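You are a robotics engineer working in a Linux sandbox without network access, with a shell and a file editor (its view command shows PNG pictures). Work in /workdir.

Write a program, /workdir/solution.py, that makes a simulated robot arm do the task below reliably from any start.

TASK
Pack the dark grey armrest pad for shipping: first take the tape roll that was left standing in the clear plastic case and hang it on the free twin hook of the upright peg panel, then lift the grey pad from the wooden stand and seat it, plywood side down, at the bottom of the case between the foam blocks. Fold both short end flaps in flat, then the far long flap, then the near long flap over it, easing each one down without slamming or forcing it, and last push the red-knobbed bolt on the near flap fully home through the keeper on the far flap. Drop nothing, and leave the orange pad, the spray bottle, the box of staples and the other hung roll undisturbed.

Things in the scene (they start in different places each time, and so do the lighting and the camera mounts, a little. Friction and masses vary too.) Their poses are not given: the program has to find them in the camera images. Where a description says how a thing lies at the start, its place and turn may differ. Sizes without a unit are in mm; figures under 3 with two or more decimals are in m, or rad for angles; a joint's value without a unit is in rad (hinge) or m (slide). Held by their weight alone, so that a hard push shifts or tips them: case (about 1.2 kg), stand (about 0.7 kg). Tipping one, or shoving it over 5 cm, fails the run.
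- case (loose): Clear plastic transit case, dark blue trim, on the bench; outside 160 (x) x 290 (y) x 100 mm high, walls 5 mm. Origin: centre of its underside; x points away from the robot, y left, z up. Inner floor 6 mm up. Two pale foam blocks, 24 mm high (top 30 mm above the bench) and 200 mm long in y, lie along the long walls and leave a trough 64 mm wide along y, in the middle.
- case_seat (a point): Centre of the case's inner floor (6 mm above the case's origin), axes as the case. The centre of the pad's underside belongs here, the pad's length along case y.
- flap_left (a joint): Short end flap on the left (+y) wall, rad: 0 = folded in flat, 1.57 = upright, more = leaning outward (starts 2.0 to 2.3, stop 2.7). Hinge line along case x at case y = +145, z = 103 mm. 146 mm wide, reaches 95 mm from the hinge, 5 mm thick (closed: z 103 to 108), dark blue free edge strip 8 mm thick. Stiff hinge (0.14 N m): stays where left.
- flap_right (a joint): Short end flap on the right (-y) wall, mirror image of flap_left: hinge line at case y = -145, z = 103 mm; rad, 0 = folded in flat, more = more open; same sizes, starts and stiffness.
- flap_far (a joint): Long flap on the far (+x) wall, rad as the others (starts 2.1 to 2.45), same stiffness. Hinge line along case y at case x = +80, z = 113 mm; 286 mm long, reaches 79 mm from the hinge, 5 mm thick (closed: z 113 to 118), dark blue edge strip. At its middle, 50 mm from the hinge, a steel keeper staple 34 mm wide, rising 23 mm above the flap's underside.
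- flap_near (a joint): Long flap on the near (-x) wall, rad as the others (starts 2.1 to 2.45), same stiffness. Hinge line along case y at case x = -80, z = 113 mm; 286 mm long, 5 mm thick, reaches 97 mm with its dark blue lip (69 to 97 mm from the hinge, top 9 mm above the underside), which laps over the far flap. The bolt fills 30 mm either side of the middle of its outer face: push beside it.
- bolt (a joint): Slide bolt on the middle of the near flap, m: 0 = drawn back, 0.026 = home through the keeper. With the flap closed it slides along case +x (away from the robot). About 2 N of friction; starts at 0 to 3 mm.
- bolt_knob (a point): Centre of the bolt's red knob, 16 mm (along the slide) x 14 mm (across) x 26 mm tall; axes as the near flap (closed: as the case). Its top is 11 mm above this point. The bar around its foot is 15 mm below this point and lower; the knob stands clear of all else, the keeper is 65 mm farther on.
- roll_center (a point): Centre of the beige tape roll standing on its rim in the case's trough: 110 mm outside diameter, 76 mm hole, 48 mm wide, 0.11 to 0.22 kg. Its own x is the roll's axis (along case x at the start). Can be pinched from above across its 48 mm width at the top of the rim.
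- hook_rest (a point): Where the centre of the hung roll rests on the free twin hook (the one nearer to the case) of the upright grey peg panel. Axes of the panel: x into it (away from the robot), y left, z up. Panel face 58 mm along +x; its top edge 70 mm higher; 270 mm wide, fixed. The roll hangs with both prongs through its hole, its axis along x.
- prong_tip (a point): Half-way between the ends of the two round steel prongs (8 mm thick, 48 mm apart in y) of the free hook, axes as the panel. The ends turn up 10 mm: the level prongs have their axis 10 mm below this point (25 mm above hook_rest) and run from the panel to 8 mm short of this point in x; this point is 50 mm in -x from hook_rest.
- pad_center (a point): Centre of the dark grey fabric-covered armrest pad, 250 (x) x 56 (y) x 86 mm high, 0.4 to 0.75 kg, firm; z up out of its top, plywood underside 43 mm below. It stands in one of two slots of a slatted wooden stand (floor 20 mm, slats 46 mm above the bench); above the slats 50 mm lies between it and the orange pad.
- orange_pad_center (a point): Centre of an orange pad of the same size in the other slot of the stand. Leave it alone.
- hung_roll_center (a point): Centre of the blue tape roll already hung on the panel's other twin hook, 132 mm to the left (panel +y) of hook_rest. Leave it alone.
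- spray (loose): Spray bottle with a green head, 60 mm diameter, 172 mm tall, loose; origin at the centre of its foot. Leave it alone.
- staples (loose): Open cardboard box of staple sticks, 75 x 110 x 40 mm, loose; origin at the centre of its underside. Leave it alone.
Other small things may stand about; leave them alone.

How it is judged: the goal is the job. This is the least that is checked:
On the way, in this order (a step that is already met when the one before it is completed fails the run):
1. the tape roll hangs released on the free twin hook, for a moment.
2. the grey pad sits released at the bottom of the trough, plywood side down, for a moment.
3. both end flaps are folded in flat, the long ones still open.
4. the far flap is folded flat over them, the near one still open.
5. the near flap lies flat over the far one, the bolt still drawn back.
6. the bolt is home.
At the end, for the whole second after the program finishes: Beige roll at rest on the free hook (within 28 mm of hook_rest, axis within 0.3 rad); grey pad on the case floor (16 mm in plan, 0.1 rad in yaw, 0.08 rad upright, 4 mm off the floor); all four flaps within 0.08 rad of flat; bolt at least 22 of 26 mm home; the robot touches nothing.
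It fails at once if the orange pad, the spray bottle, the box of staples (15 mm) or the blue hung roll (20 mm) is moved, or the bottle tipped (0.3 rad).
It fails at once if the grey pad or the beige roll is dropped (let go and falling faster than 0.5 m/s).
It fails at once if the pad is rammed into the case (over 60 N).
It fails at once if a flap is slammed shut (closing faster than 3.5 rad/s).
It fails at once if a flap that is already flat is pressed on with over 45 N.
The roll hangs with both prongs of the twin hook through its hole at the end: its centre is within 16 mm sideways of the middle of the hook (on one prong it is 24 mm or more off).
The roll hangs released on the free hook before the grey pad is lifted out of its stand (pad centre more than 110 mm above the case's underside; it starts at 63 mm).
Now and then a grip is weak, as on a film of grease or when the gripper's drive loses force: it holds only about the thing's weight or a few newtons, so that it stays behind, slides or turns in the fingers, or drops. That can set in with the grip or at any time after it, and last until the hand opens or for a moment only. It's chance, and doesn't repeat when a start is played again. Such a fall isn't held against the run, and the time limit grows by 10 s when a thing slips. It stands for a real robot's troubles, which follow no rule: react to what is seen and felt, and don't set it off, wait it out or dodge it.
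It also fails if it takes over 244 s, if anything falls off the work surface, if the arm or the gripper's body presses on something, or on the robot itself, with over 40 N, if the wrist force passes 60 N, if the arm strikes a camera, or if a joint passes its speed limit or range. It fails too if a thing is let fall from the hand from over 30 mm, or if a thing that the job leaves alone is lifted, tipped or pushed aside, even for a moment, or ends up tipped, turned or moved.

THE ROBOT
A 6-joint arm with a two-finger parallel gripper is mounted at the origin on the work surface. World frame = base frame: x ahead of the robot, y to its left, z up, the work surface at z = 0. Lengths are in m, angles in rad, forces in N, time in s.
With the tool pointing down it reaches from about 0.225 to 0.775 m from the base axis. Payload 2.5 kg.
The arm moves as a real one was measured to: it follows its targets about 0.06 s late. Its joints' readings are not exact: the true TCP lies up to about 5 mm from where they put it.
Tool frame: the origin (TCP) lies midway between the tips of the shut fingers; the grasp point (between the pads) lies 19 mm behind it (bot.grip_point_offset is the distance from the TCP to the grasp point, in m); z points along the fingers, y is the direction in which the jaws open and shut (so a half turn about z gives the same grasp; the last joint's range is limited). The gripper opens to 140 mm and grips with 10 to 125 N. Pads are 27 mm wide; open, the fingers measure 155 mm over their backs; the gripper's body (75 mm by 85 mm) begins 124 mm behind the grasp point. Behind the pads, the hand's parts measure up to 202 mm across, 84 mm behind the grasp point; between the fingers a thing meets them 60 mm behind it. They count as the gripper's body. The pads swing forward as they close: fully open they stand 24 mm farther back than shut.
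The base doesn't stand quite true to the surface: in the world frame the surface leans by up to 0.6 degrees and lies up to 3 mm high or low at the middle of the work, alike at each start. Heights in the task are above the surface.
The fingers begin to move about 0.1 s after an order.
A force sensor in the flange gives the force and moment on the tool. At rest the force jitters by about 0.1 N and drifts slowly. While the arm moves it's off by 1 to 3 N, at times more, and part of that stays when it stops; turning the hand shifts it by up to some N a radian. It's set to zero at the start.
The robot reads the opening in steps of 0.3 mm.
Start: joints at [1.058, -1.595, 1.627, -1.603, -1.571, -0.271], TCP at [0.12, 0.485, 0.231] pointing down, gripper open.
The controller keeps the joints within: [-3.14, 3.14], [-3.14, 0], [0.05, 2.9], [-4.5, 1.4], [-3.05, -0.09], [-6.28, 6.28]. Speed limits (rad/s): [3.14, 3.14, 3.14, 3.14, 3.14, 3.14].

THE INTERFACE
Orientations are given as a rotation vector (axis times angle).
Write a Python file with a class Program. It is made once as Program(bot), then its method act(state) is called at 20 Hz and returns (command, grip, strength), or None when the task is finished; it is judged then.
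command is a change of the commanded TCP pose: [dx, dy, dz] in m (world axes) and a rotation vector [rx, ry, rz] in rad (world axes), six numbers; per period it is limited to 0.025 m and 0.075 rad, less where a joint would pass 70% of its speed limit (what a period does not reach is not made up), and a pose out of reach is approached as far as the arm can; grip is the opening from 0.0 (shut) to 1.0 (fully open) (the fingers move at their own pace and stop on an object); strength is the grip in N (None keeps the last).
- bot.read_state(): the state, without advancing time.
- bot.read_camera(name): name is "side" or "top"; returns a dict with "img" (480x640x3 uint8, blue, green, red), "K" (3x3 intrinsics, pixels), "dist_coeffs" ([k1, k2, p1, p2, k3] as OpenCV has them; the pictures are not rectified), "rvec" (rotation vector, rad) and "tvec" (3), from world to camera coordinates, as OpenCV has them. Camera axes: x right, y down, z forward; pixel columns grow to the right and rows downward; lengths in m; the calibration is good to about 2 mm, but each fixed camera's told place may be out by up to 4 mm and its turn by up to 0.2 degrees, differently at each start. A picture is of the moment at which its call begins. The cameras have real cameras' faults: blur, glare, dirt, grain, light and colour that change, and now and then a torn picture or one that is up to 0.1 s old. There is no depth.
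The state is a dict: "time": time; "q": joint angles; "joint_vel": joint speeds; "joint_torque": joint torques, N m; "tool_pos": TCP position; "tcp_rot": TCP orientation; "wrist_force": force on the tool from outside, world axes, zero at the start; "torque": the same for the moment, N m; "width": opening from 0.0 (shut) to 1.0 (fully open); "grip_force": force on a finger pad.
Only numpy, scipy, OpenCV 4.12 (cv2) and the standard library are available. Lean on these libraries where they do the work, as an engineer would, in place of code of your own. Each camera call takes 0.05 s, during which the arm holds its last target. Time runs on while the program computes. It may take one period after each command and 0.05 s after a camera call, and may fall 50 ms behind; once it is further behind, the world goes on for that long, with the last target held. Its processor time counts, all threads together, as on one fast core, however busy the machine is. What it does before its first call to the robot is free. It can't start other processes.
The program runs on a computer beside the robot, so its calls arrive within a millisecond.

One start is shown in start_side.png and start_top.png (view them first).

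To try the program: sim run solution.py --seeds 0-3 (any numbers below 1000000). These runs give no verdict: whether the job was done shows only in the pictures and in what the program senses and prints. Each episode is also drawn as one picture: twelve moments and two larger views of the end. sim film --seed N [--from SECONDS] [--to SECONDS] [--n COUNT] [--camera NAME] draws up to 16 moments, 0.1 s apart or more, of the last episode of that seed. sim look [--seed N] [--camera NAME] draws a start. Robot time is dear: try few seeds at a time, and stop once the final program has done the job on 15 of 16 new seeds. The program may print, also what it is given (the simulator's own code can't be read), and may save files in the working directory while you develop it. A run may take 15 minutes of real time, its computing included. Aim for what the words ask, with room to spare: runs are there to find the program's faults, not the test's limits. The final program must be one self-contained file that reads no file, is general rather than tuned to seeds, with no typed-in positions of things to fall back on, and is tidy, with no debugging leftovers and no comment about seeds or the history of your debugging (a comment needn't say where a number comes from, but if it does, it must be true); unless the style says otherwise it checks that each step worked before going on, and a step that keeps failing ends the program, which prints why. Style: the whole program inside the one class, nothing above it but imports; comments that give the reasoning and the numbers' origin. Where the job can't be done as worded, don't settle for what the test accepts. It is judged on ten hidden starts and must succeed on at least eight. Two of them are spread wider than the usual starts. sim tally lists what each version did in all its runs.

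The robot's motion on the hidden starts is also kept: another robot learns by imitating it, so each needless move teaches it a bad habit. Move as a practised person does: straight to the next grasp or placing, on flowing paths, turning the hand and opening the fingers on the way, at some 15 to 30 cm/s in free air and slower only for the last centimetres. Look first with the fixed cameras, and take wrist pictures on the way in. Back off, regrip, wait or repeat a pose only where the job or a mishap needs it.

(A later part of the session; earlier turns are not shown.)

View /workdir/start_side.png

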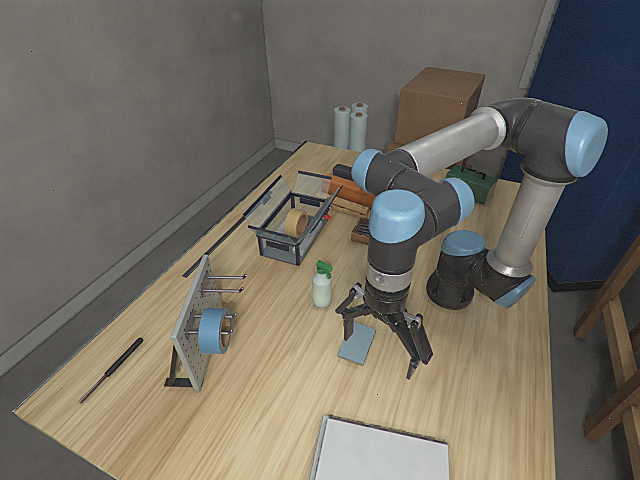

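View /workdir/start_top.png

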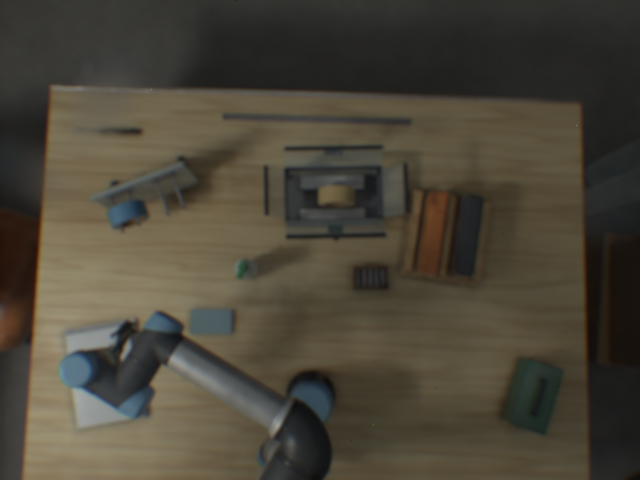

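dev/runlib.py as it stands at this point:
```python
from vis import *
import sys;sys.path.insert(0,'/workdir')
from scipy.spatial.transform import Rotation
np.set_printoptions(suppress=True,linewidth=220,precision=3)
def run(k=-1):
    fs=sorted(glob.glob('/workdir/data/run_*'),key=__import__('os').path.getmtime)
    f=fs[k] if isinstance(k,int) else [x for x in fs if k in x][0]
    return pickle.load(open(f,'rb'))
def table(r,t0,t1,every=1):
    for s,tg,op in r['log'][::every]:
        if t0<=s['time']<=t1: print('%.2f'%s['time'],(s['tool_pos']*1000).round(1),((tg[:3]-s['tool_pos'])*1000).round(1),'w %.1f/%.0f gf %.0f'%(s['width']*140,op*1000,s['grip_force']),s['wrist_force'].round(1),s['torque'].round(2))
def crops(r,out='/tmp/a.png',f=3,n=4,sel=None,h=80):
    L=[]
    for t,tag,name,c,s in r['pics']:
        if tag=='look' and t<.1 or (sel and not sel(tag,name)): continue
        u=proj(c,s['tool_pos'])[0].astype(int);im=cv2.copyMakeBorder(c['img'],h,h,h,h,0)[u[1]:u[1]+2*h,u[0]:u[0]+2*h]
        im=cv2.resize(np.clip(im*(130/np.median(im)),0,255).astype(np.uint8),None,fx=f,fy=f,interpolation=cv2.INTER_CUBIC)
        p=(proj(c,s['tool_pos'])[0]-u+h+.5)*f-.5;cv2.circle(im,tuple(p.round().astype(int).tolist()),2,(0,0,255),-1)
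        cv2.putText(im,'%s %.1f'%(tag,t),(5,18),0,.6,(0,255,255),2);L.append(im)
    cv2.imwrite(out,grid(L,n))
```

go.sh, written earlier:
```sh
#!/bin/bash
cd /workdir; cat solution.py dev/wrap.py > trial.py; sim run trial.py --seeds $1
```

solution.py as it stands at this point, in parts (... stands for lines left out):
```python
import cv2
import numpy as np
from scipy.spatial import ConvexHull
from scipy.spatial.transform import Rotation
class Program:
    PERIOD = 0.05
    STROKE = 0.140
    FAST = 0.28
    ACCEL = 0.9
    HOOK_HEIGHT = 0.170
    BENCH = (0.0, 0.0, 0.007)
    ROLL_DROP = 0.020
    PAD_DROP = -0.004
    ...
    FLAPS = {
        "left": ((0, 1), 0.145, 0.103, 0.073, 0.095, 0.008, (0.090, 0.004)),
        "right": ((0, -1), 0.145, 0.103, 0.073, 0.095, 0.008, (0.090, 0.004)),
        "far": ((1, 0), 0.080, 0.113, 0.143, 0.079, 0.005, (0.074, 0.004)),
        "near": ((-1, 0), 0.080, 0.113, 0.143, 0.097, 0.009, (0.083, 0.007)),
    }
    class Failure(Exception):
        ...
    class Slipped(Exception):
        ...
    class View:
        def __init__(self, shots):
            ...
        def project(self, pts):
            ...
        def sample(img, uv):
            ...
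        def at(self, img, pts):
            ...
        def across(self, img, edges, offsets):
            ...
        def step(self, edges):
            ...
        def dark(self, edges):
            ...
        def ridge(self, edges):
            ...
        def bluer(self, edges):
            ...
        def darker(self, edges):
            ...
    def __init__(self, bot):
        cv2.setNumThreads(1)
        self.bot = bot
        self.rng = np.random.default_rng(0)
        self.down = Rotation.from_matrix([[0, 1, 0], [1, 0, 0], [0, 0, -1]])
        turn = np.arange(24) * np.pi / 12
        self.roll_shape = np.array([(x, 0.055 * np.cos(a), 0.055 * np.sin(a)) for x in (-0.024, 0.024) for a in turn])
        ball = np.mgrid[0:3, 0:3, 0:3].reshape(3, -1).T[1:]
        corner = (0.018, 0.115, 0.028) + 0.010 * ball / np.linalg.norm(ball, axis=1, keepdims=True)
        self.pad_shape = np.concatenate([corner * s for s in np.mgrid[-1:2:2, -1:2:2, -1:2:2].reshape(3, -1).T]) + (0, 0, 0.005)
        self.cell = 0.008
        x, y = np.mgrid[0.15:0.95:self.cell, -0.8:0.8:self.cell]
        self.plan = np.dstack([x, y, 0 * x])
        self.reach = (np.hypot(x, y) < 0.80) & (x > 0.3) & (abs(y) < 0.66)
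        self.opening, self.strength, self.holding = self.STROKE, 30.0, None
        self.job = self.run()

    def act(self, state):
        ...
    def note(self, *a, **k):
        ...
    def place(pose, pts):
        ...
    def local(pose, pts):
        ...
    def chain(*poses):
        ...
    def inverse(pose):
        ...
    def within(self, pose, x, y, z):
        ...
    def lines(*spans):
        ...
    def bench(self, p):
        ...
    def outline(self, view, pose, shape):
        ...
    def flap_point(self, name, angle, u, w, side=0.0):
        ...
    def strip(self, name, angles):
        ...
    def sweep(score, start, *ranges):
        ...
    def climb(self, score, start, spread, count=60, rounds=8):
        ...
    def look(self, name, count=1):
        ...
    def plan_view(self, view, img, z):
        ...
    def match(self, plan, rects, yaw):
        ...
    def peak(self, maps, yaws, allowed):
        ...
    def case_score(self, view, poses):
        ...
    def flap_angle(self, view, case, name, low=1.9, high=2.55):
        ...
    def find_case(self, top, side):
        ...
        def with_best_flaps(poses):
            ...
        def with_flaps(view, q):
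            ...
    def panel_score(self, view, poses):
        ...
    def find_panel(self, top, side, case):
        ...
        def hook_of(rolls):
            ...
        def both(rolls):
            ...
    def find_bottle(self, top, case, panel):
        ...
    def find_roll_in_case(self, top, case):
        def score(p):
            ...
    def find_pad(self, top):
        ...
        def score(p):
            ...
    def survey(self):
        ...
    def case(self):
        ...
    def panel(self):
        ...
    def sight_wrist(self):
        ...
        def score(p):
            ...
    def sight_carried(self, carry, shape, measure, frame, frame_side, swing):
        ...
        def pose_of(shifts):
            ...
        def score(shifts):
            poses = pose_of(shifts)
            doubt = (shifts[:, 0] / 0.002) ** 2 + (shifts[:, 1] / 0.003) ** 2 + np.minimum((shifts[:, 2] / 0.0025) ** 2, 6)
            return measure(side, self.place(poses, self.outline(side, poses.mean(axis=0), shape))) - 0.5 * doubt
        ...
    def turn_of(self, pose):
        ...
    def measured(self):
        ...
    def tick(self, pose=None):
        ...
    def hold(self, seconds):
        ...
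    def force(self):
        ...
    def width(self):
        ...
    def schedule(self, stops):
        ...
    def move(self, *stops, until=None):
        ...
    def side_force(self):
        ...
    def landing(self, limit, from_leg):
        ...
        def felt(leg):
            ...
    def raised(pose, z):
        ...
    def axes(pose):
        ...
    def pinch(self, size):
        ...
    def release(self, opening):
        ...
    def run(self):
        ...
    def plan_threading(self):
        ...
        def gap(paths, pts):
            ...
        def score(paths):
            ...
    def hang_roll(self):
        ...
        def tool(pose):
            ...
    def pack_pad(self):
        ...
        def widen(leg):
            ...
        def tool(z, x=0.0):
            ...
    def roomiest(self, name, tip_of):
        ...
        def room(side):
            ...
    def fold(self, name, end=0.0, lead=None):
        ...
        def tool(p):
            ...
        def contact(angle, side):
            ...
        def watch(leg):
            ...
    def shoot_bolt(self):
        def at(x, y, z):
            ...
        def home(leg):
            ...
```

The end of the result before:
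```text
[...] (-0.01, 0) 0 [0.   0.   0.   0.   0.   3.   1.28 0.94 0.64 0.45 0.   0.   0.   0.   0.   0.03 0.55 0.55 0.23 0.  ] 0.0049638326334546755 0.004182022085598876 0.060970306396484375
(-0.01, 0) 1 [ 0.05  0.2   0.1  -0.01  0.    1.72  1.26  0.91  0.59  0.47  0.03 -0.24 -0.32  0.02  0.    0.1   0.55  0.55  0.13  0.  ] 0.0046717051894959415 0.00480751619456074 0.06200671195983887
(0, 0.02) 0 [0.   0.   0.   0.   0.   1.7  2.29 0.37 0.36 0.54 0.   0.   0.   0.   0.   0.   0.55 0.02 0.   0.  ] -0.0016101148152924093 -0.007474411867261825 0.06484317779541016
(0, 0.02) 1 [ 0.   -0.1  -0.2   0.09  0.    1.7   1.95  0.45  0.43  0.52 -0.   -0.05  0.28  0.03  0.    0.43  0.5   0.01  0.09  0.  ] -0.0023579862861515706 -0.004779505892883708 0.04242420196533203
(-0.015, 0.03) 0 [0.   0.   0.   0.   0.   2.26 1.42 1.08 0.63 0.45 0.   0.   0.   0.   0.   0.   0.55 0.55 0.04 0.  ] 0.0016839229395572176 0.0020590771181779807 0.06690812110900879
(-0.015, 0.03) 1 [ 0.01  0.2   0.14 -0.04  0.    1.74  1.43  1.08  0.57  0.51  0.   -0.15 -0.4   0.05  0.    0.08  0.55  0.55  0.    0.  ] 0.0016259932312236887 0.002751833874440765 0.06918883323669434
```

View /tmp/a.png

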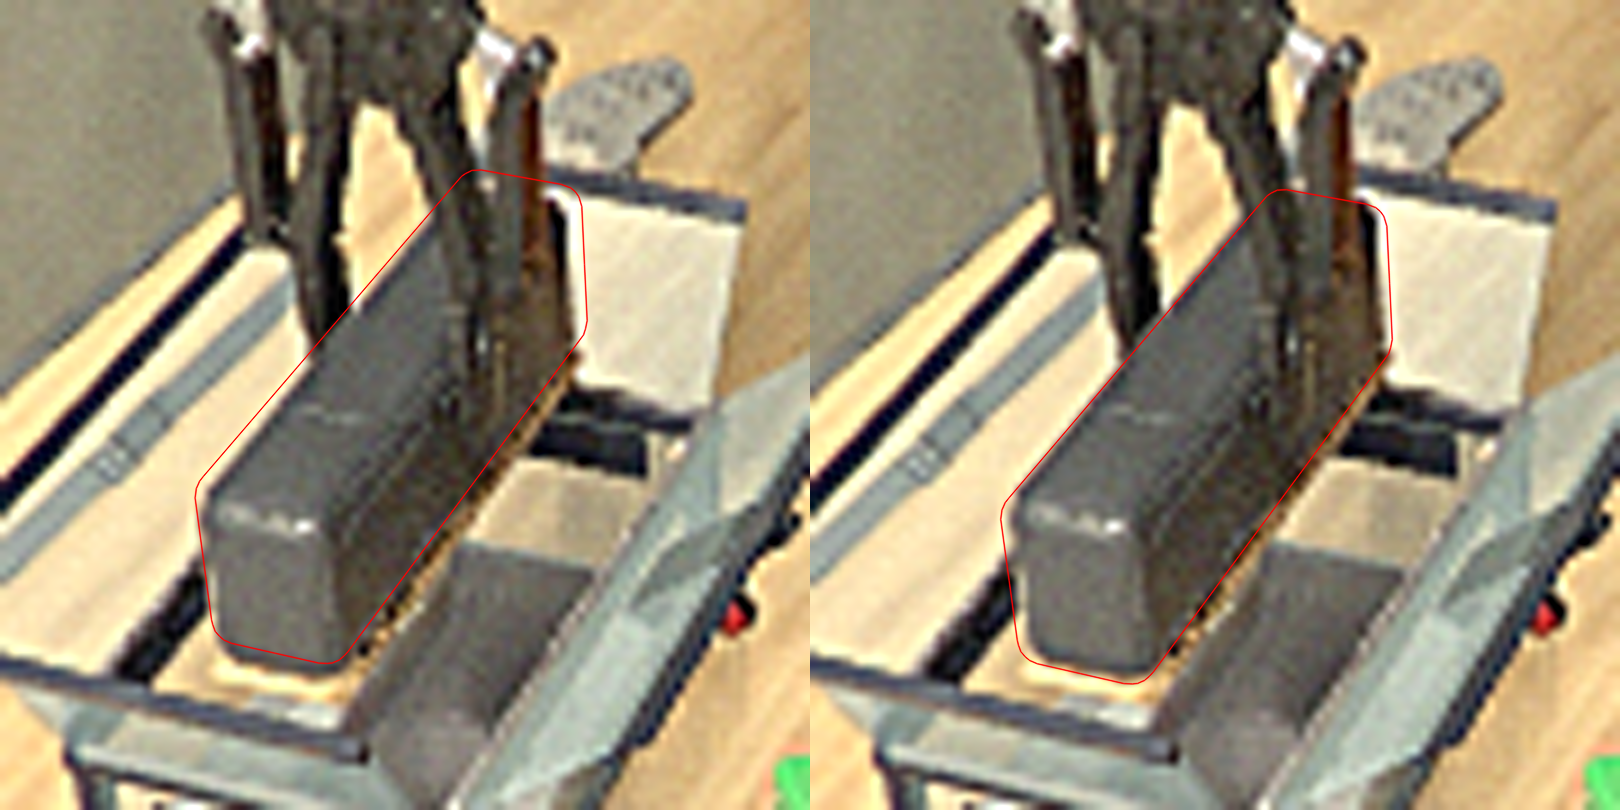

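```bash
cd /workdir; python3 - <<'E'
s=open('solution.py').read()
a=s.index("        corner = (0.018"); b=s.index("        self.cell = 0.008")
s=s[:a]+'''        ball = ball / np.linalg.norm(ball, axis=1, keepdims=True)
        corner = np.r_[(0.012, 0.109, 0.027) + 0.016 * ball, (0.018, 0.115, -0.033) + (0.01, 0.01, 0) * ball]
        self.pad_shape = np.concatenate([corner * (i, j, 1) for i in (-1, 1) for j in (-1, 1)])
'''+s[b:]
s=s.replace("np.minimum((shifts[:, 2] / 0.0025) ** 2, 6)","np.maximum(shifts[:, 2] / 0.0025, -2.8) ** 2")
open('solution.py','w').write(s)
E
time dev/go.sh 17-22
```

```text
seed 17: ran (42.78 s, 0.18 s of it while the program computed)
  peaks (forces smoothed over 0.04 s; joint_speed as a share of its limit): {'wrist_N': 15.37, 'joint_speed': 0.36}
  printed:
    0.00 survey | w 140.0 gf 0 F [0. 0. 0.]
    083324_424 case [ 0.5827  0.0182  0.0002 -0.0313] panel [0.6134 0.3277 0.0023 0.2836] pad [ 0.4615 -0.4848  0.0596  1.5548] roll [ 0.5779  0.0109  0.0612 -0.0313] [2.0849 2.1521 2.2625 2.3237]
    0.00 thread [0.032 0.032 0.031 0.03  0.026 0.    0.    0.    0.    0.   ] 0.00907268685948132 0.11868287317211476 | w 140.0 gf 0 F [0. 0. 0.]
    4.53 touch 4.126000000000001 | w 54.3 gf 0 F [ 0.8 -0.2  1. ]
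    4.78 cap [-8.3855  8.6715] prior [-3.8007  2.6184] [71.1717] | w 47.1 gf 29 F [-3.2 -0.3  5.4]
    4.78 pinched; carry [ -0.3083  -4.7252 -20.       0.       0.       0.    ] | w 47.1 gf 29 F [-3.2 -0.3  5.4]
    7.38 carried [-2.7597 -1.4746 -1.1186  0.      0.      0.    ] [64.8221] | w 47.1 gf 30 F [-0.4 -0.  -2. ]
    7.38 before hook | w 47.1 gf 30 F [-0.4 -0.  -2. ]
    9.18 on hook True [ -2.8598  -0.1927 178.7073  -0.0967  -0.692   -0.3061] [-1.7687 -2.2619  0.    ] | w 47.1 gf 35 F [-2.2 -2.2  8.2]
    9.38 released | w 67.1 gf 0 F [-0.9  0.3  1.6]
    9.38 to pad | w 67.1 gf 0 F [-0.9  0.3  1.6]
    15.23 cap [-5.3813 12.8314] prior [-7.6534  7.4667] [77.5089] | w 55.3 gf 33 F [-1.  -1.7  3.2]
    15.23 pinched; carry [-4.3204  1.7486  4.     -0.      0.      0.    ] | w 55.3 gf 33 F [-1.  -1.7  3.2]
    19.18 carried [ 3.1922  0.489   1.8173  0.      0.     -2.092 ] [99.8703] | w 55.3 gf 32 F [ 0.3 -0.2 -5.1]
    19.18 over case | w 55.3 gf 32 F [ 0.3 -0.2 -5.1]
    21.53 pad down True -2.148855675883528 | w 55.3 gf 34 F [-3.1  0.7 10. ]
    21.83 side right 0 0.4501410298522799 | w 75.3 gf 0 F [-0.1 -0.4  0.2]
    26.13 flap right True [0.2811 0.1404 0.1774] | w -0.0 gf 7 F [-5.1  2.9 15. ]
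    26.13 side left -0.03 0.024963595906350014 | w -0.0 gf 7 F [-5.1  2.9 15. ]
    30.48 flap left True [ 0.2913 -0.1564 -0.0937] | w -0.0 gf 6 F [-4.2 -1.1 13.1]
    30.48 side far 0.058 0.184430472721819 | w -0.0 gf 6 F [-4.2 -1.1 13.1]
    34.08 flap far True [-0.0624  0.0248  0.7673] | w -0.0 gf 6 F [-6.8  0.3 13.7]
    34.08 side near 0.058 0.11687687163213248 | w -0.0 gf 6 F [-6.8  0.3 13.7]
    38.33 flap near True [ 0.0514 -0.0235 -0.0984] | w -0.0 gf 6 F [-3.6  0.2 12.7]
    40.63 bolt True [[-0.0476, 2.7988], [-0.0423, 2.8711], [-0.0371, 3.0039], [-0.0319, 2.8268], [-0.0283, 2.6571], [-0.0253, 2.753]] travel 23.274106556348833 | w -0.0 gf 2 F [-4.8  0.8  5.8]
    41.38 end | w -0.0 gf 0 F [-1.1  0.2  1.6]
seed 18: ran (22.71 s, 0.21 s of it while the program computed)
  peaks (forces smoothed over 0.04 s; joint_speed as a share of its limit): {'wrist_N': 7.28, 'joint_speed': 0.37}
  printed:
    0.00 survey | w 140.0 gf 0 F [0. 0. 0.]
    083323_927 case [ 0.6197 -0.0326 -0.0002 -0.1018] panel [0.4904 0.2908 0.002  0.3219] pad [ 0.5626 -0.4432  0.0599  1.5442] roll [ 0.6259 -0.0235  0.0608 -0.1018] [1.9854 2.033  2.3366 2.1444]
    0.00 thread [0.071 0.047 0.03  0.026 0.024 0.519 0.527 0.372 0.183 0.   ] 0.009498720210283695 0.018807672057825277 | w 140.0 gf 0 F [0. 0. 0.]
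    4.96 cap [-0.4406  5.4152] prior [ 0.3159 -2.6264] [74.5776] | w 47.1 gf 30 F [-0.3 -0.1  1.9]
    4.96 pinched; carry [  1.2559  -6.3384 -20.       0.       0.       0.    ] | w 47.1 gf 30 F [-0.3 -0.1  1.9]
    7.71 carried [-1.5091 -2.1211 -0.4462  0.      0.      0.    ] [80.4595] | w 47.1 gf 30 F [-1.1 -1.6 -0. ]
    7.71 before hook | w 47.1 gf 30 F [-1.1 -1.6 -0. ]
    10.36 on hook True [ -2.9494  -0.0106 179.4845   0.0084  -0.4351  -0.0361] [-8.4671 -2.8641  0.    ] | w 47.1 gf 38 F [-3.8 -2.8  8.7]
    10.56 released | w 67.1 gf 1 F [ 3.4 -0.2 -0.1]
    10.56 to pad | w 67.1 gf 1 F [ 3.4 -0.2 -0.1]
    16.06 cap [-0.4138  8.198 ] prior [0.4603 3.7303] [74.0888] | w 55.6 gf 31 F [ 1.6 -3.3  2.6]
    16.06 pinched; carry [-3.5543 -0.7943  4.      0.      0.      0.    ] | w 55.6 gf 31 F [ 1.6 -3.3  2.6]
    16.81 SLIPPED | w 0.0 gf 0 F [ 1.7 -4.2 -0.1]
    21.31 lookout | w 89.9 gf 0 F [-0.7  0.5  1.2]
seed 19: ran (28.91 s, 0.16 s of it while the program computed)
  peaks (forces smoothed over 0.04 s; joint_speed as a share of its limit): {'wrist_N': 22.04, 'joint_speed': 0.39}
  printed:
    0.00 survey | w 140.0 gf 0 F [0. 0. 0.]
    083323_840 case [ 0.564   0.0192  0.0002 -0.1026] panel [0.5357 0.381  0.0027 0.2357] pad [ 0.4193 -0.3157  0.0607  1.2292] roll [ 0.5651  0.0546  0.0612 -0.1026] [2.2556 2.2053 2.2329 2.1249]
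    0.00 thread [0.032 0.032 0.031 0.03  0.026 0.    0.    0.    0.    0.   ] 0.00907268685948132 0.10614137607442223 | w 140.0 gf 0 F [0. 0. 0.]
    4.41 touch -2.6189999999999998 | w 51.2 gf 0 F [-0.3  1.3 -0.3]
    4.61 cap [0.2867 8.3322] prior [-2.2127  1.1927] [77.1812] | w 46.9 gf 30 F [ 0.8  1.1 -1. ]
    4.61 pinched; carry [  1.2147  -5.8863 -20.      -0.       0.       0.    ] | w 46.9 gf 30 F [ 0.8  1.1 -1. ]
    7.31 carried [-4.436  -5.6574  0.011   0.      0.      0.    ] [79.9724] | w 46.9 gf 30 F [ 0.1  0.4 -3. ]
    7.31 before hook | w 46.9 gf 30 F [ 0.1  0.4 -3. ]
    9.11 on hook True [ -2.8539   0.0239 180.096    0.0467  -1.3145   0.1733] [-5.1151 -2.9135  0.    ] | w 46.9 gf 40 F [-5.6 -2.6 11. ]
    9.31 released | w 67.1 gf 0 F [-0.9  0.6 -0.8]
    9.31 to pad | w 67.1 gf 0 F [-0.9  0.6 -0.8]
    14.16 touch -11.49699999999999 | w 77.0 gf 1 F [-1.6 -0.9 -0.1]
    14.66 cap [ 3.8849 10.1829] prior [0.5118 6.8297] [83.3823] | w 55.3 gf 32 F [-1.2  0.7  1.8]
    14.66 pinched; carry [8.0655 1.6441 4.     0.     0.     0.    ] | w 55.3 gf 32 F [-1.2  0.7  1.8]
    18.06 carried [  1.1671  -2.0892   2.2191   0.       0.     -46.4291] [106.628] | w 55.3 gf 31 F [ 0.1  0.8 -7.5]
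    18.06 over case | w 55.3 gf 31 F [ 0.1  0.8 -7.5]
    20.31 pad down True -0.42835768488808795 | w 55.3 gf 33 F [-5.5  1.2 11. ]
    20.61 side right 0 0.4466075132572153 | w 75.3 gf 0 F [ 0.1  1.1 -1.1]
    25.06 flap right True [ 0.3321  0.1541 -0.4008] | w -0.0 gf 10 F [-7.6  5.7 20. ]
    25.06 side left 0 0.0480636457931458 | w -0.0 gf 10 F [-7.6  5.7 20. ]
    Stopped: the hand ran into something
seed 20: ran (43.73 s, 0.18 s of it while the program computed)
  peaks (forces smoothed over 0.04 s; joint_speed as a share of its limit): {'wrist_N': 21.49, 'joint_speed': 0.36}
  printed:
    0.00 survey | w 140.0 gf 0 F [0. 0. 0.]
    083323_800 case [ 0.5641 -0.0555 -0.0005  0.0047] panel [0.4476 0.3634 0.0025 0.1871] pad [ 0.4831 -0.4509  0.0598  1.3469] roll [ 0.5622 -0.1052  0.0605  0.0047] [2.0518 2.1826 2.1589 2.2801]
    0.00 thread [0.032 0.032 0.031 0.03  0.026 0.    0.    0.    0.    0.   ] 0.00907268685948132 0.10540649661816803 | w 140.0 gf 0 F [0. 0. 0.]
    4.83 touch -2.6189999999999998 | w 51.2 gf 0 F [-1.5  0.1  1.6]
    5.03 cap [-1.0331  0.5656] prior [-2.6216 -1.8471] [73.5284] | w 47.1 gf 29 F [-0.9 -0.5  1.2]
    5.03 pinched; carry [  1.3391  -1.9241 -20.      -0.       0.       0.    ] | w 47.1 gf 29 F [-0.9 -0.5  1.2]
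    8.28 carried [-3.8607 -2.3677 -1.7508  0.      0.      0.    ] [90.6182] | w 47.1 gf 30 F [-3.1 -0.7 -0.5]
    8.28 before hook | w 47.1 gf 30 F [-3.1 -0.7 -0.5]
    10.58 on hook True [ -2.7768  -0.3878 168.7341  -0.2386  -0.6588  -0.6702] [-0.0541 -4.6268  0.    ] | w 47.1 gf 30 F [-2.4 -3.5  6.1]
    10.78 released | w 67.1 gf 0 F [-2.3 -0.3  0.6]
    10.78 to pad | w 67.1 gf 0 F [-2.3 -0.3  0.6]
    16.33 touch -5.605999999999996 | w 65.2 gf 0 F [-3.6 -6.8  1.7]
    16.58 cap [0.0953 1.3219] prior [-0.5473  0.0868] [80.9386] | w 55.3 gf 33 F [-3.9 -3.9  6.7]
    16.58 pinched; carry [ 4.5284  0.2818  4.     -0.      0.      0.    ] | w 55.3 gf 33 F [-3.9 -3.9  6.7]
    20.08 carried [  0.264   -2.7179   2.1098   0.       0.     -32.7857] [95.2554] | w 55.3 gf 32 F [-1.3  0.6 -6.6]
    20.08 over case | w 55.3 gf 32 F [-1.3  0.6 -6.6]
    22.43 pad down True -1.7702059481338877 | w 55.3 gf 34 F [-8.5  2.1 15.9]
    22.73 side right 0 0.46632507104812837 | w 75.3 gf 0 F [-1.3  0.   0.4]
    27.08 flap right True [0.3455 0.176  0.54  ] | w -0.0 gf 9 F [-8.5  5.  18.7]
    27.08 side left 0 0.11414994880061394 | w -0.0 gf 9 F [-8.5  5.  18.7]
    31.38 flap left True [ 0.3445 -0.2109  0.4253] | w 0.0 gf 9 F [-8.3 -0.9 18.4]
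    31.38 side far 0.058 0.3188439121859274 | w 0.0 gf 9 F [-8.3 -0.9 18.4]
    34.78 flap far True [-0.0209 -0.0482  0.9794] | w -0.0 gf 8 F [-9.8  1.  16.4]
    34.78 side near 0.058 0.14862455232173108 | w -0.0 gf 8 F [-9.8  1.  16.4]
    39.13 flap near True [-0.0649 -0.0283 -3.6424] | w -0.0 gf 7 F [-8.1 -0.  14.7]
    41.58 bolt True [[-0.047, 3.2336], [-0.0419, 3.0415], [-0.0367, 2.963], [-0.0315, 2.9511], [-0.0281, 2.9253], [-0.0251, 3.0114], [-0.0223, 10.1116]] travel 24.75038282490131 | w -0.0 gf 4 F [-8.3  0.1  6.6]
    42.33 end | w -0.0 gf 0 F [-0.9  0.2  0.5]
seed 21: ran (42.72 s, 0.17 s of it while the program computed)
  peaks (forces smoothed over 0.04 s; joint_speed as a share of its limit): {'wrist_N': 17.02, 'joint_speed': 0.36}
  printed:
    0.00 survey | w 140.0 gf 0 F [0. 0. 0.]
    083524_985 case [ 0.6222 -0.1033 -0.0007 -0.0994] panel [0.4367 0.3003 0.0021 0.3037] pad [ 0.3785 -0.455   0.0598  1.1599] roll [ 0.6334 -0.0429  0.0603 -0.0994] [2.0568 2.1476 2.1649 2.1063]
    0.00 thread [0.083 0.067 0.05  0.039 0.024 0.43  0.55  0.482 0.072 0.   ] 0.0022009417883286538 0.003101625194232689 | w 140.0 gf 0 F [0. 0. 0.]
    4.82 touch 2.6189999999999998 | w 51.2 gf 0 F [1.8 0.6 1. ]
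    5.02 cap [2.8012 9.2167] prior [ 4.5252 -0.7293] [74.963] | w 47.1 gf 30 F [-2.   1.8  4.9]
    5.02 pinched; carry [ -0.457   -7.7806 -20.      -0.       0.       0.    ] | w 47.1 gf 30 F [-2.   1.8  4.9]
    7.97 carried [ 0.212   1.559  -0.2053  0.      0.      0.    ] [72.7451] | w 46.9 gf 31 F [-0.7  1.1 -3.4]
    7.97 before hook | w 46.9 gf 31 F [-0.7  1.1 -3.4]
    10.97 on hook True [ -2.8546   0.0609 177.8401   0.0733  -0.8158   0.1128] [-9.1336 -2.8287  0.    ] | w 46.9 gf 39 F [-4.  -0.9 11.2]
    11.17 released | w 67.1 gf 0 F [-0.3  0.8  0.9]
    11.17 to pad | w 67.1 gf 0 F [-0.3  0.8  0.9]
    16.17 touch -11.49699999999999 | w 77.0 gf 1 F [-1.1  0.1 -0.2]
    16.67 cap [ 4.3153 11.8174] prior [2.8732 7.2547] [79.6756] | w 55.3 gf 33 F [-1.   2.1  2.8]
    16.67 pinched; carry [ 7.6898 -0.4001  4.      0.      0.      0.    ] | w 55.3 gf 33 F [-1.   2.1  2.8]
    20.27 carried [  4.2055   0.2459   1.1679   0.       0.     -19.9118] [90.0718] | w 55.3 gf 32 F [-0.  -0.2 -7.7]
    20.27 over case | w 55.3 gf 32 F [-0.  -0.2 -7.7]
    22.47 pad down True 0.5342708577326521 | w 55.3 gf 33 F [-3.2  1.5  7.6]
    22.77 side right 0 0.5662042571907842 | w 75.3 gf 0 F [0.7 0.8 0.2]
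    26.97 flap right True [0.2671 0.2177 1.6489] | w 0.0 gf 5 F [-2.5  3.8 10.2]
    26.97 side left 0 0.13721205170301098 | w 0.0 gf 5 F [-2.5  3.8 10.2]
    31.17 flap left True [ 0.2735 -0.2308  1.7254] | w -0.0 gf 5 F [-3.  -0.6 11. ]
    31.17 side far 0.058 0.36160158205712395 | w -0.0 gf 5 F [-3.  -0.6 11. ]
    34.52 flap far True [-0.0551 -0.029   2.0849] | w -0.0 gf 8 F [-6.3  2.2 15.4]
    34.52 side near 0.058 0.25695270068286147 | w -0.0 gf 8 F [-6.3  2.2 15.4]
    38.37 flap near True [ 0.0392 -0.0435  1.2733] | w -0.0 gf 7 F [-3.4  1.6 13.7]
    40.57 bolt True [[-0.0509, 3.063], [-0.0457, 3.0543], [-0.0404, 3.1073], [-0.0352, 3.074], [-0.0303, 2.8326], [-0.0272, 2.96]] travel 24.488441174605956 | w -0.0 gf 4 F [-6.9  1.7  6.4]
    41.32 end | w -0.0 gf 0 F [1.1 0.7 1.2]
seed 22: ran (42.71 s, 0.11 s of it while the program computed)
  peaks (forces smoothed over 0.04 s; joint_speed as a share of its limit): {'wrist_N': 20.73, 'joint_speed': 0.35}
  printed:
    0.00 survey | w 140.0 gf 0 F [0. 0. 0.]
    083533_575 case [ 0.5563 -0.0976 -0.0007  0.0327] panel [0.418  0.3304 0.0023 0.1178] pad [ 0.4912 -0.4938  0.0596  1.3862] roll [ 0.5544 -0.0407  0.0603  0.0327] [1.9829 2.0784 2.2585 2.3452]
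    0.00 thread [0.032 0.032 0.031 0.03  0.026 0.    0.    0.    0.    0.   ] 0.00907268685948132 0.014741457619696495 | w 140.0 gf 0 F [0. 0. 0.]
    4.56 touch 2.6189999999999998 | w 51.2 gf 0 F [ 1.3 -0.3  1.8]
    4.76 cap [-4.5608  2.2855] prior [ 0.7236 -0.6617] [77.2944] | w 47.1 gf 29 F [-3.9  0.3  7.5]
    4.76 pinched; carry [  1.5292  -2.4947 -20.       0.       0.       0.    ] | w 47.1 gf 29 F [-3.9  0.3  7.5]
    7.76 carried [ 0.8127 -0.7542 -0.7882  0.      0.      0.    ] [76.0931] | w 47.1 gf 30 F [ 0.1  1.  -2.3]
    7.76 before hook | w 47.1 gf 30 F [ 0.1  1.  -2.3]
    9.96 on hook True [ -2.8296  -0.5808 169.5359  -0.3262  -0.381   -1.1045] [ 0.0684 -6.1624  0.    ] | w 47.1 gf 30 F [ 0.8 -4.6  5.3]
    10.16 released | w 67.1 gf 0 F [ 0.4 -0.4  0.3]
    10.16 to pad | w 67.1 gf 0 F [ 0.4 -0.4  0.3]
    15.51 touch -11.49699999999999 | w 77.0 gf 0 F [ 1.3  0.2 -0.2]
    16.01 cap [-3.2822  4.9008] prior [-2.5869  1.7261] [75.5414] | w 55.3 gf 32 F [3.  6.8 9.5]
    16.01 pinched; carry [ 9.1024 -1.013   4.      0.      0.      0.    ] | w 55.3 gf 32 F [3.  6.8 9.5]
    19.56 carried [  5.2688   1.8224   2.3522   0.       0.     -17.1269] [95.4872] | w 55.3 gf 31 F [ 0.6 -1.  -8.3]
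    19.56 over case | w 55.3 gf 31 F [ 0.6 -1.  -8.3]
    21.86 pad down True -1.425030025538232 | w 55.3 gf 33 F [-5.4  2.1 11.2]
    22.16 side right 0 0.5674943397474785 | w 75.3 gf 0 F [ 0.1 -0.1  0.2]
    26.31 flap right True [0.2688 0.1557 0.8786] | w -0.0 gf 6 F [-3.6  3.5 13.2]
    26.31 side left 0 0.127761497305976 | w -0.0 gf 6 F [-3.6  3.5 13.2]
    30.51 flap left True [ 0.3598 -0.2809  0.5277] | w 0.0 gf 9 F [-7.2  0.  18.7]
    30.51 side far 0.058 0.33118051924797876 | w 0.0 gf 9 F [-7.2  0.  18.7]
    34.01 flap far True [-0.0581 -0.1087  1.093 ] | w -0.0 gf 9 F [-9.6  1.1 17.7]
    34.01 side near 0.058 0.2556234534342819 | w -0.0 gf 9 F [-9.6  1.1 17.7]
    38.26 flap near True [ 0.1171 -0.0691  0.1791] | w -0.0 gf 8 F [-4.   0.6 15.4]
    40.56 bolt True [[-0.0493, 3.0498], [-0.044, 3.182], [-0.0388, 3.0961], [-0.0335, 3.1113], [-0.0292, 2.8606], [-0.0262, 3.0251]] travel 24.98234965937275 | w -0.0 gf 5 F [-8.3 -0.2  7.9]
    41.31 end | w -0.0 gf 0 F [ 0.1 -0.5  2.1]
seed 17 drawn, picture: /workdir/pics/film_34_17.png
seed 18 drawn, picture: /workdir/pics/film_34_18.png
seed 19 drawn, picture: /workdir/pics/film_34_19.png
seed 20 drawn, picture: /workdir/pics/film_34_20.png
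seed 21 drawn, picture: /workdir/pics/film_34_21.png
seed 22 drawn, picture: /workdir/pics/film_34_22.png
6 run

real	4m50.600s
user	0m0.071s
sys	0m0.032s
```

```bash
cd /workdir/dev; python3 -c "
from runlib import *
r=run('083323_840');table(r,13.8,14.7);table(r,26.3,29,2);crops(r,sel=lambda tag,n:tag in('flap','over case','pad down'),n=3)
r=run('083323_927');table(r,15.8,17.2);crops(r,'/tmp/b.png',sel=lambda tag,n:tag in('before hook','released','SLIPPED'),n=3)
"
```

View /workdir/pics/film_34_19.png

View /workdir/pics/film_34_18.png

```text
13.81 [ 418.8 -322.5   68.4] [-0.   0.  -7.4] w 89.9/90 gf 0 [-1.3  0.2 -1.4] [-0.01  0.03 -0.01]
13.86 [ 418.8 -322.5   64.9] [-0.  0. -7.] w 89.9/90 gf 0 [-0.8  0.3 -0.3] [-0.01  0.03 -0.01]
13.91 [ 418.8 -322.5   61.4] [ 0.  -0.  -4.7] w 89.9/90 gf 0 [-1.   0.3 -0.5] [-0.02  0.02 -0.01]
13.96 [ 418.7 -322.4   58.4] [ 0.1 -0.1 -1.7] w 89.9/77 gf 0 [-1.3  0.8 -1.6] [-0.01  0.02 -0.02]
14.01 [ 418.6 -322.3   56.9] [ 0.1 -0.2 -0.2] w 89.9/77 gf 0 [-1.7 -0.1 -1.6] [-0.    0.04 -0.01]
14.06 [ 418.6 -322.4   56.5] [ 0.1 -0.1  0.2] w 89.9/77 gf 0 [-0.9  0.5 -0.8] [-0.02  0.03  0.  ]
14.11 [ 418.7 -322.4   56.6] [ 0.  -0.1  0.1] w 80.0/74 gf 0 [-1.3  0.3 -0.9] [-0.03  0.03 -0.01]
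14.16 [ 418.7 -322.7   56.7] [-0.6 -1.7 -0. ] w 77.0/71 gf 1 [-1.6 -0.9 -0.1] [-0.53  0.36 -0.04]
14.21 [ 418.6 -322.9   56.8] [-1.2 -3.3 -0.1] w 77.0/68 gf 0 [-0.7  1.1 -0.6] [ 0.11 -0.03 -0.02]
14.26 [ 418.2 -324.3   56.8] [-1.4 -3.8 -0.1] w 74.3/65 gf 0 [ 0.3  1.2 -0.8] [ 0.02  0.01 -0.  ]
14.31 [ 417.5 -326.    56.7] [-1.4 -4.  -0. ] w 71.2/62 gf 0 [-0.3  0.8 -0.3] [0.   0.03 0.  ]
14.36 [ 416.8 -327.9   56.7] [-1.4 -4.  -0. ] w 68.2/59 gf 0 [-1.4  0.2 -0.3] [-0.03  0.01 -0.  ]
14.41 [ 416.2 -329.8   56.7] [-1.3 -3.5 -0. ] w 65.2/56 gf 0 [-0.7 -0.  -0.3] [-0.01  0.02  0.  ]
14.46 [ 415.5 -331.6   56.7] [-0.6 -1.7  0. ] w 62.2/53 gf 0 [-0.9  0.1 -1.4] [-0.04  0.05  0.01]
14.51 [ 415.  -333.    56.7] [-0.1 -0.4  0. ] w 59.2/50 gf 0 [-1.5 -0.6 -0. ] [-0.11  0.06 -0.01]
14.56 [ 415.  -333.3   56.7] [-0.1 -0.1 -0. ] w 56.2/0 gf 2 [-1.   1.9  2.5] [ 0.75 -0.08 -0.06]
14.61 [ 415.  -333.4   56.9] [-0.1  0.  -0.2] w 55.3/0 gf 32 [-0.6  1.1  2.1] [ 0.24  0.06 -0.05]
14.66 [ 415.  -333.4   56.9] [-0.1  0.   1. ] w 55.3/0 gf 32 [-1.2  0.7  1.8] [ 0.27 -0.   -0.05]
26.31 [571.5 111.6 195. ] [ 2.9 29.2  3.9] w -0.0/0 gf 0 [0.7 0.8 0.2] [-0.    0.    0.02]
26.41 [574.3 139.1 198.6] [ 2.9 29.2  3.6] w -0.0/0 gf 0 [-0.9  0.7 -1.2] [0.01 0.   0.  ]
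26.51 [577.2 166.6 202. ] [ 2.9 29.3  2.2] w -0.0/0 gf 0 [ 0.7 -0.8  0.8] [-0.02  0.   -0.01]
26.61 [580.  194.2 204.2] [ 2.8 28.3  0.6] w -0.0/0 gf 0 [-1.5 -0.2  0.7] [-0.    0.01  0.  ]
26.71 [582.7 220.6 204.9] [ 2.1 20.7 -1. ] w -0.0/0 gf 0 [1.4 1.1 0. ] [ 0.15 -0.01  0.01]
26.81 [584.7 240.2 203.8] [ 1.1 11.3 -6.8] w -0.0/0 gf 0 [0.1 2.3 0.9] [ 0.19 -0.02  0.  ]
26.91 [585.8 251.  197.4] [  0.4   4.1 -14.4] w -0.0/0 gf 0 [-0.1  2.9  0.2] [ 0.13 -0.   -0.01]
27.01 [586.2 255.1 184.3] [ -0.1   0.  -16.2] w -0.0/0 gf 0 [ 1.   1.3 -0.4] [ 0.09 -0.    0.01]
27.11 [586.1 255.2 169. ] [  0.   -0.1 -15.8] w -0.0/0 gf 0 [-0.1  0.4 -1.1] [-0.01 -0.01 -0.01]
27.21 [586.1 255.1 154.2] [ -0.1  -0.7 -12.3] w -0.0/0 gf 0 [0.7 0.4 0.6] [-0.02  0.    0.  ]
27.31 [585.8 254.2 142.5] [-0.3 -5.8 -3.2] w -0.0/0 gf 0 [ 0.4  1.8 -1.7] [ 0.11 -0.01 -0.01]
27.41 [585.2 248.8 139. ] [-0.7 -9.9  3. ] w -0.0/0 gf 0 [ 1.1  1.8 -1.7] [0.08 0.   0.01]
27.51 [584.4 239.7 141.8] [-0.7 -8.3  6.6] w -0.0/0 gf 0 [ 0.1  1.1 -2.2] [-0.04 -0.02 -0.  ]
27.61 [584.  233.  146.8] [-0.   2.4 -2.4] w -0.0/0 gf 1 [-0.5 -1.9  1.1] [-0.04  0.23 -0.02]
15.81 [ 562.1 -446.9   55.9] [0. 0. 0.] w 65.2/56 gf 0 [ 1.2 -4.2  0.2] [-0.04  0.01 -0.04]
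15.86 [ 562.1 -446.9   55.9] [0. 0. 0.] w 62.2/53 gf 0 [ 1.1 -3.8  0.5] [-0.03  0.01 -0.05]
15.91 [ 562.1 -446.9   55.9] [ 0. -0.  0.] w 59.2/50 gf 0 [ 0.9 -4.   0.2] [-0.03  0.02 -0.06]
15.96 [ 562.1 -447.    56. ] [-0.   0.1 -0.1] w 56.4/0 gf 8 [ 1.6 -4.3  0.3] [-0.19 -0.09 -0.01]
16.01 [ 562.2 -447.    56.2] [-0.1  0.1 -0.2] w 55.6/0 gf 31 [ 1.4 -3.6  1.4] [-0.05  0.04 -0.07]
16.06 [ 562.2 -447.    56.2] [-0.1  0.1  0.9] w 55.6/0 gf 31 [ 1.6 -3.3  2.6] [-0.    0.08 -0.06]
16.26 [ 562.1 -447.    56.2] [-0.   0.   4.1] w 55.6/0 gf 28 [ 2.5 -4.3 -1.8] [-0.39 -0.18  0.02]
16.31 [ 561.9 -446.8   57. ] [ 0.2 -0.1  8.8] w 55.6/0 gf 27 [ 1.6 -4.3 -3.4] [-0.4  -0.05 -0.02]
16.36 [ 561.8 -446.8   59.7] [ 0.3 -0.2 13.8] w 55.6/0 gf 25 [ 2.  -5.1 -4.1] [-0.42  0.05 -0.04]
16.41 [ 561.8 -446.8   64.8] [ 0.3 -0.2 18.6] w 55.3/0 gf 22 [ 1.1 -5.3 -3. ] [-0.46  0.06 -0.04]
16.46 [ 561.8 -446.8   72.1] [ 0.3 -0.2 23.3] w 55.3/0 gf 18 [ 2.1 -4.1 -2.9] [-0.47  0.03 -0.02]
16.51 [ 561.8 -446.8   81.8] [ 0.3 -0.1 27.4] w 55.3/0 gf 14 [ 3.1 -4.3 -3.2] [-0.29  0.05 -0.02]
16.56 [ 561.9 -446.8   93.5] [ 0.2 -0.2 29.4] w 55.3/0 gf 13 [ 3.1 -4.7 -2. ] [ 0.08  0.03 -0.01]
16.61 [ 562.  -446.7  106.9] [ 0.2 -0.2 29.9] w 51.5/0 gf 0 [  0.2 -12.3   0.4] [-1.16  0.2  -0.04]
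16.66 [ 562.1 -447.   121. ] [ 0.   0.  26.2] w 31.2/0 gf 0 [ 1.2 -5.1 -0.5] [ 0.    0.03 -0.02]
16.71 [ 562.2 -447.1  134.6] [-0.1  0.1 19.4] w 11.0/0 gf 0 [ 3.2 -4.7  1.4] [-0.02  0.04 -0.03]
16.76 [ 562.4 -447.2  145.8] [-0.3  0.3 11.7] w 0.5/0 gf 0 [ 1.3 -4.8 -0.2] [-0.02  0.02 -0.02]
16.81 [ 562.4 -447.3  153.4] [-0.3  0.4  4.1] w 0.0/0 gf 0 [ 1.7 -4.2 -0.1] [ 0.    0.03 -0.03]
16.96 [ 562.2 -447.   157.9] [-0.1  0.1 -0.4] w 0.0/0 gf 0 [ 1.  -3.7 -0.8] [-0.02  0.03 -0.04]
17.01 [ 562.1 -447.   157.6] [-0.   0.  -0.1] w 0.0/0 gf 0 [ 1.6 -3.7  0.1] [-0.03  0.02 -0.04]
17.06 [ 562.1 -446.9  157.5] [-0.  0. -0.] w 0.0/0 gf 0 [ 1.8 -4.   0.3] [-0.04  0.01 -0.03]
17.11 [ 562.1 -446.9  157.5] [ 0.  0. -0.] w 0.0/0 gf 0 [ 2.  -3.6  0.5] [-0.04  0.01 -0.02]
17.16 [ 562.1 -446.9  157.5] [0. 0. 0.] w 0.0/0 gf 0 [ 1.9 -3.2  0.3] [-0.02  0.   -0.03]
```

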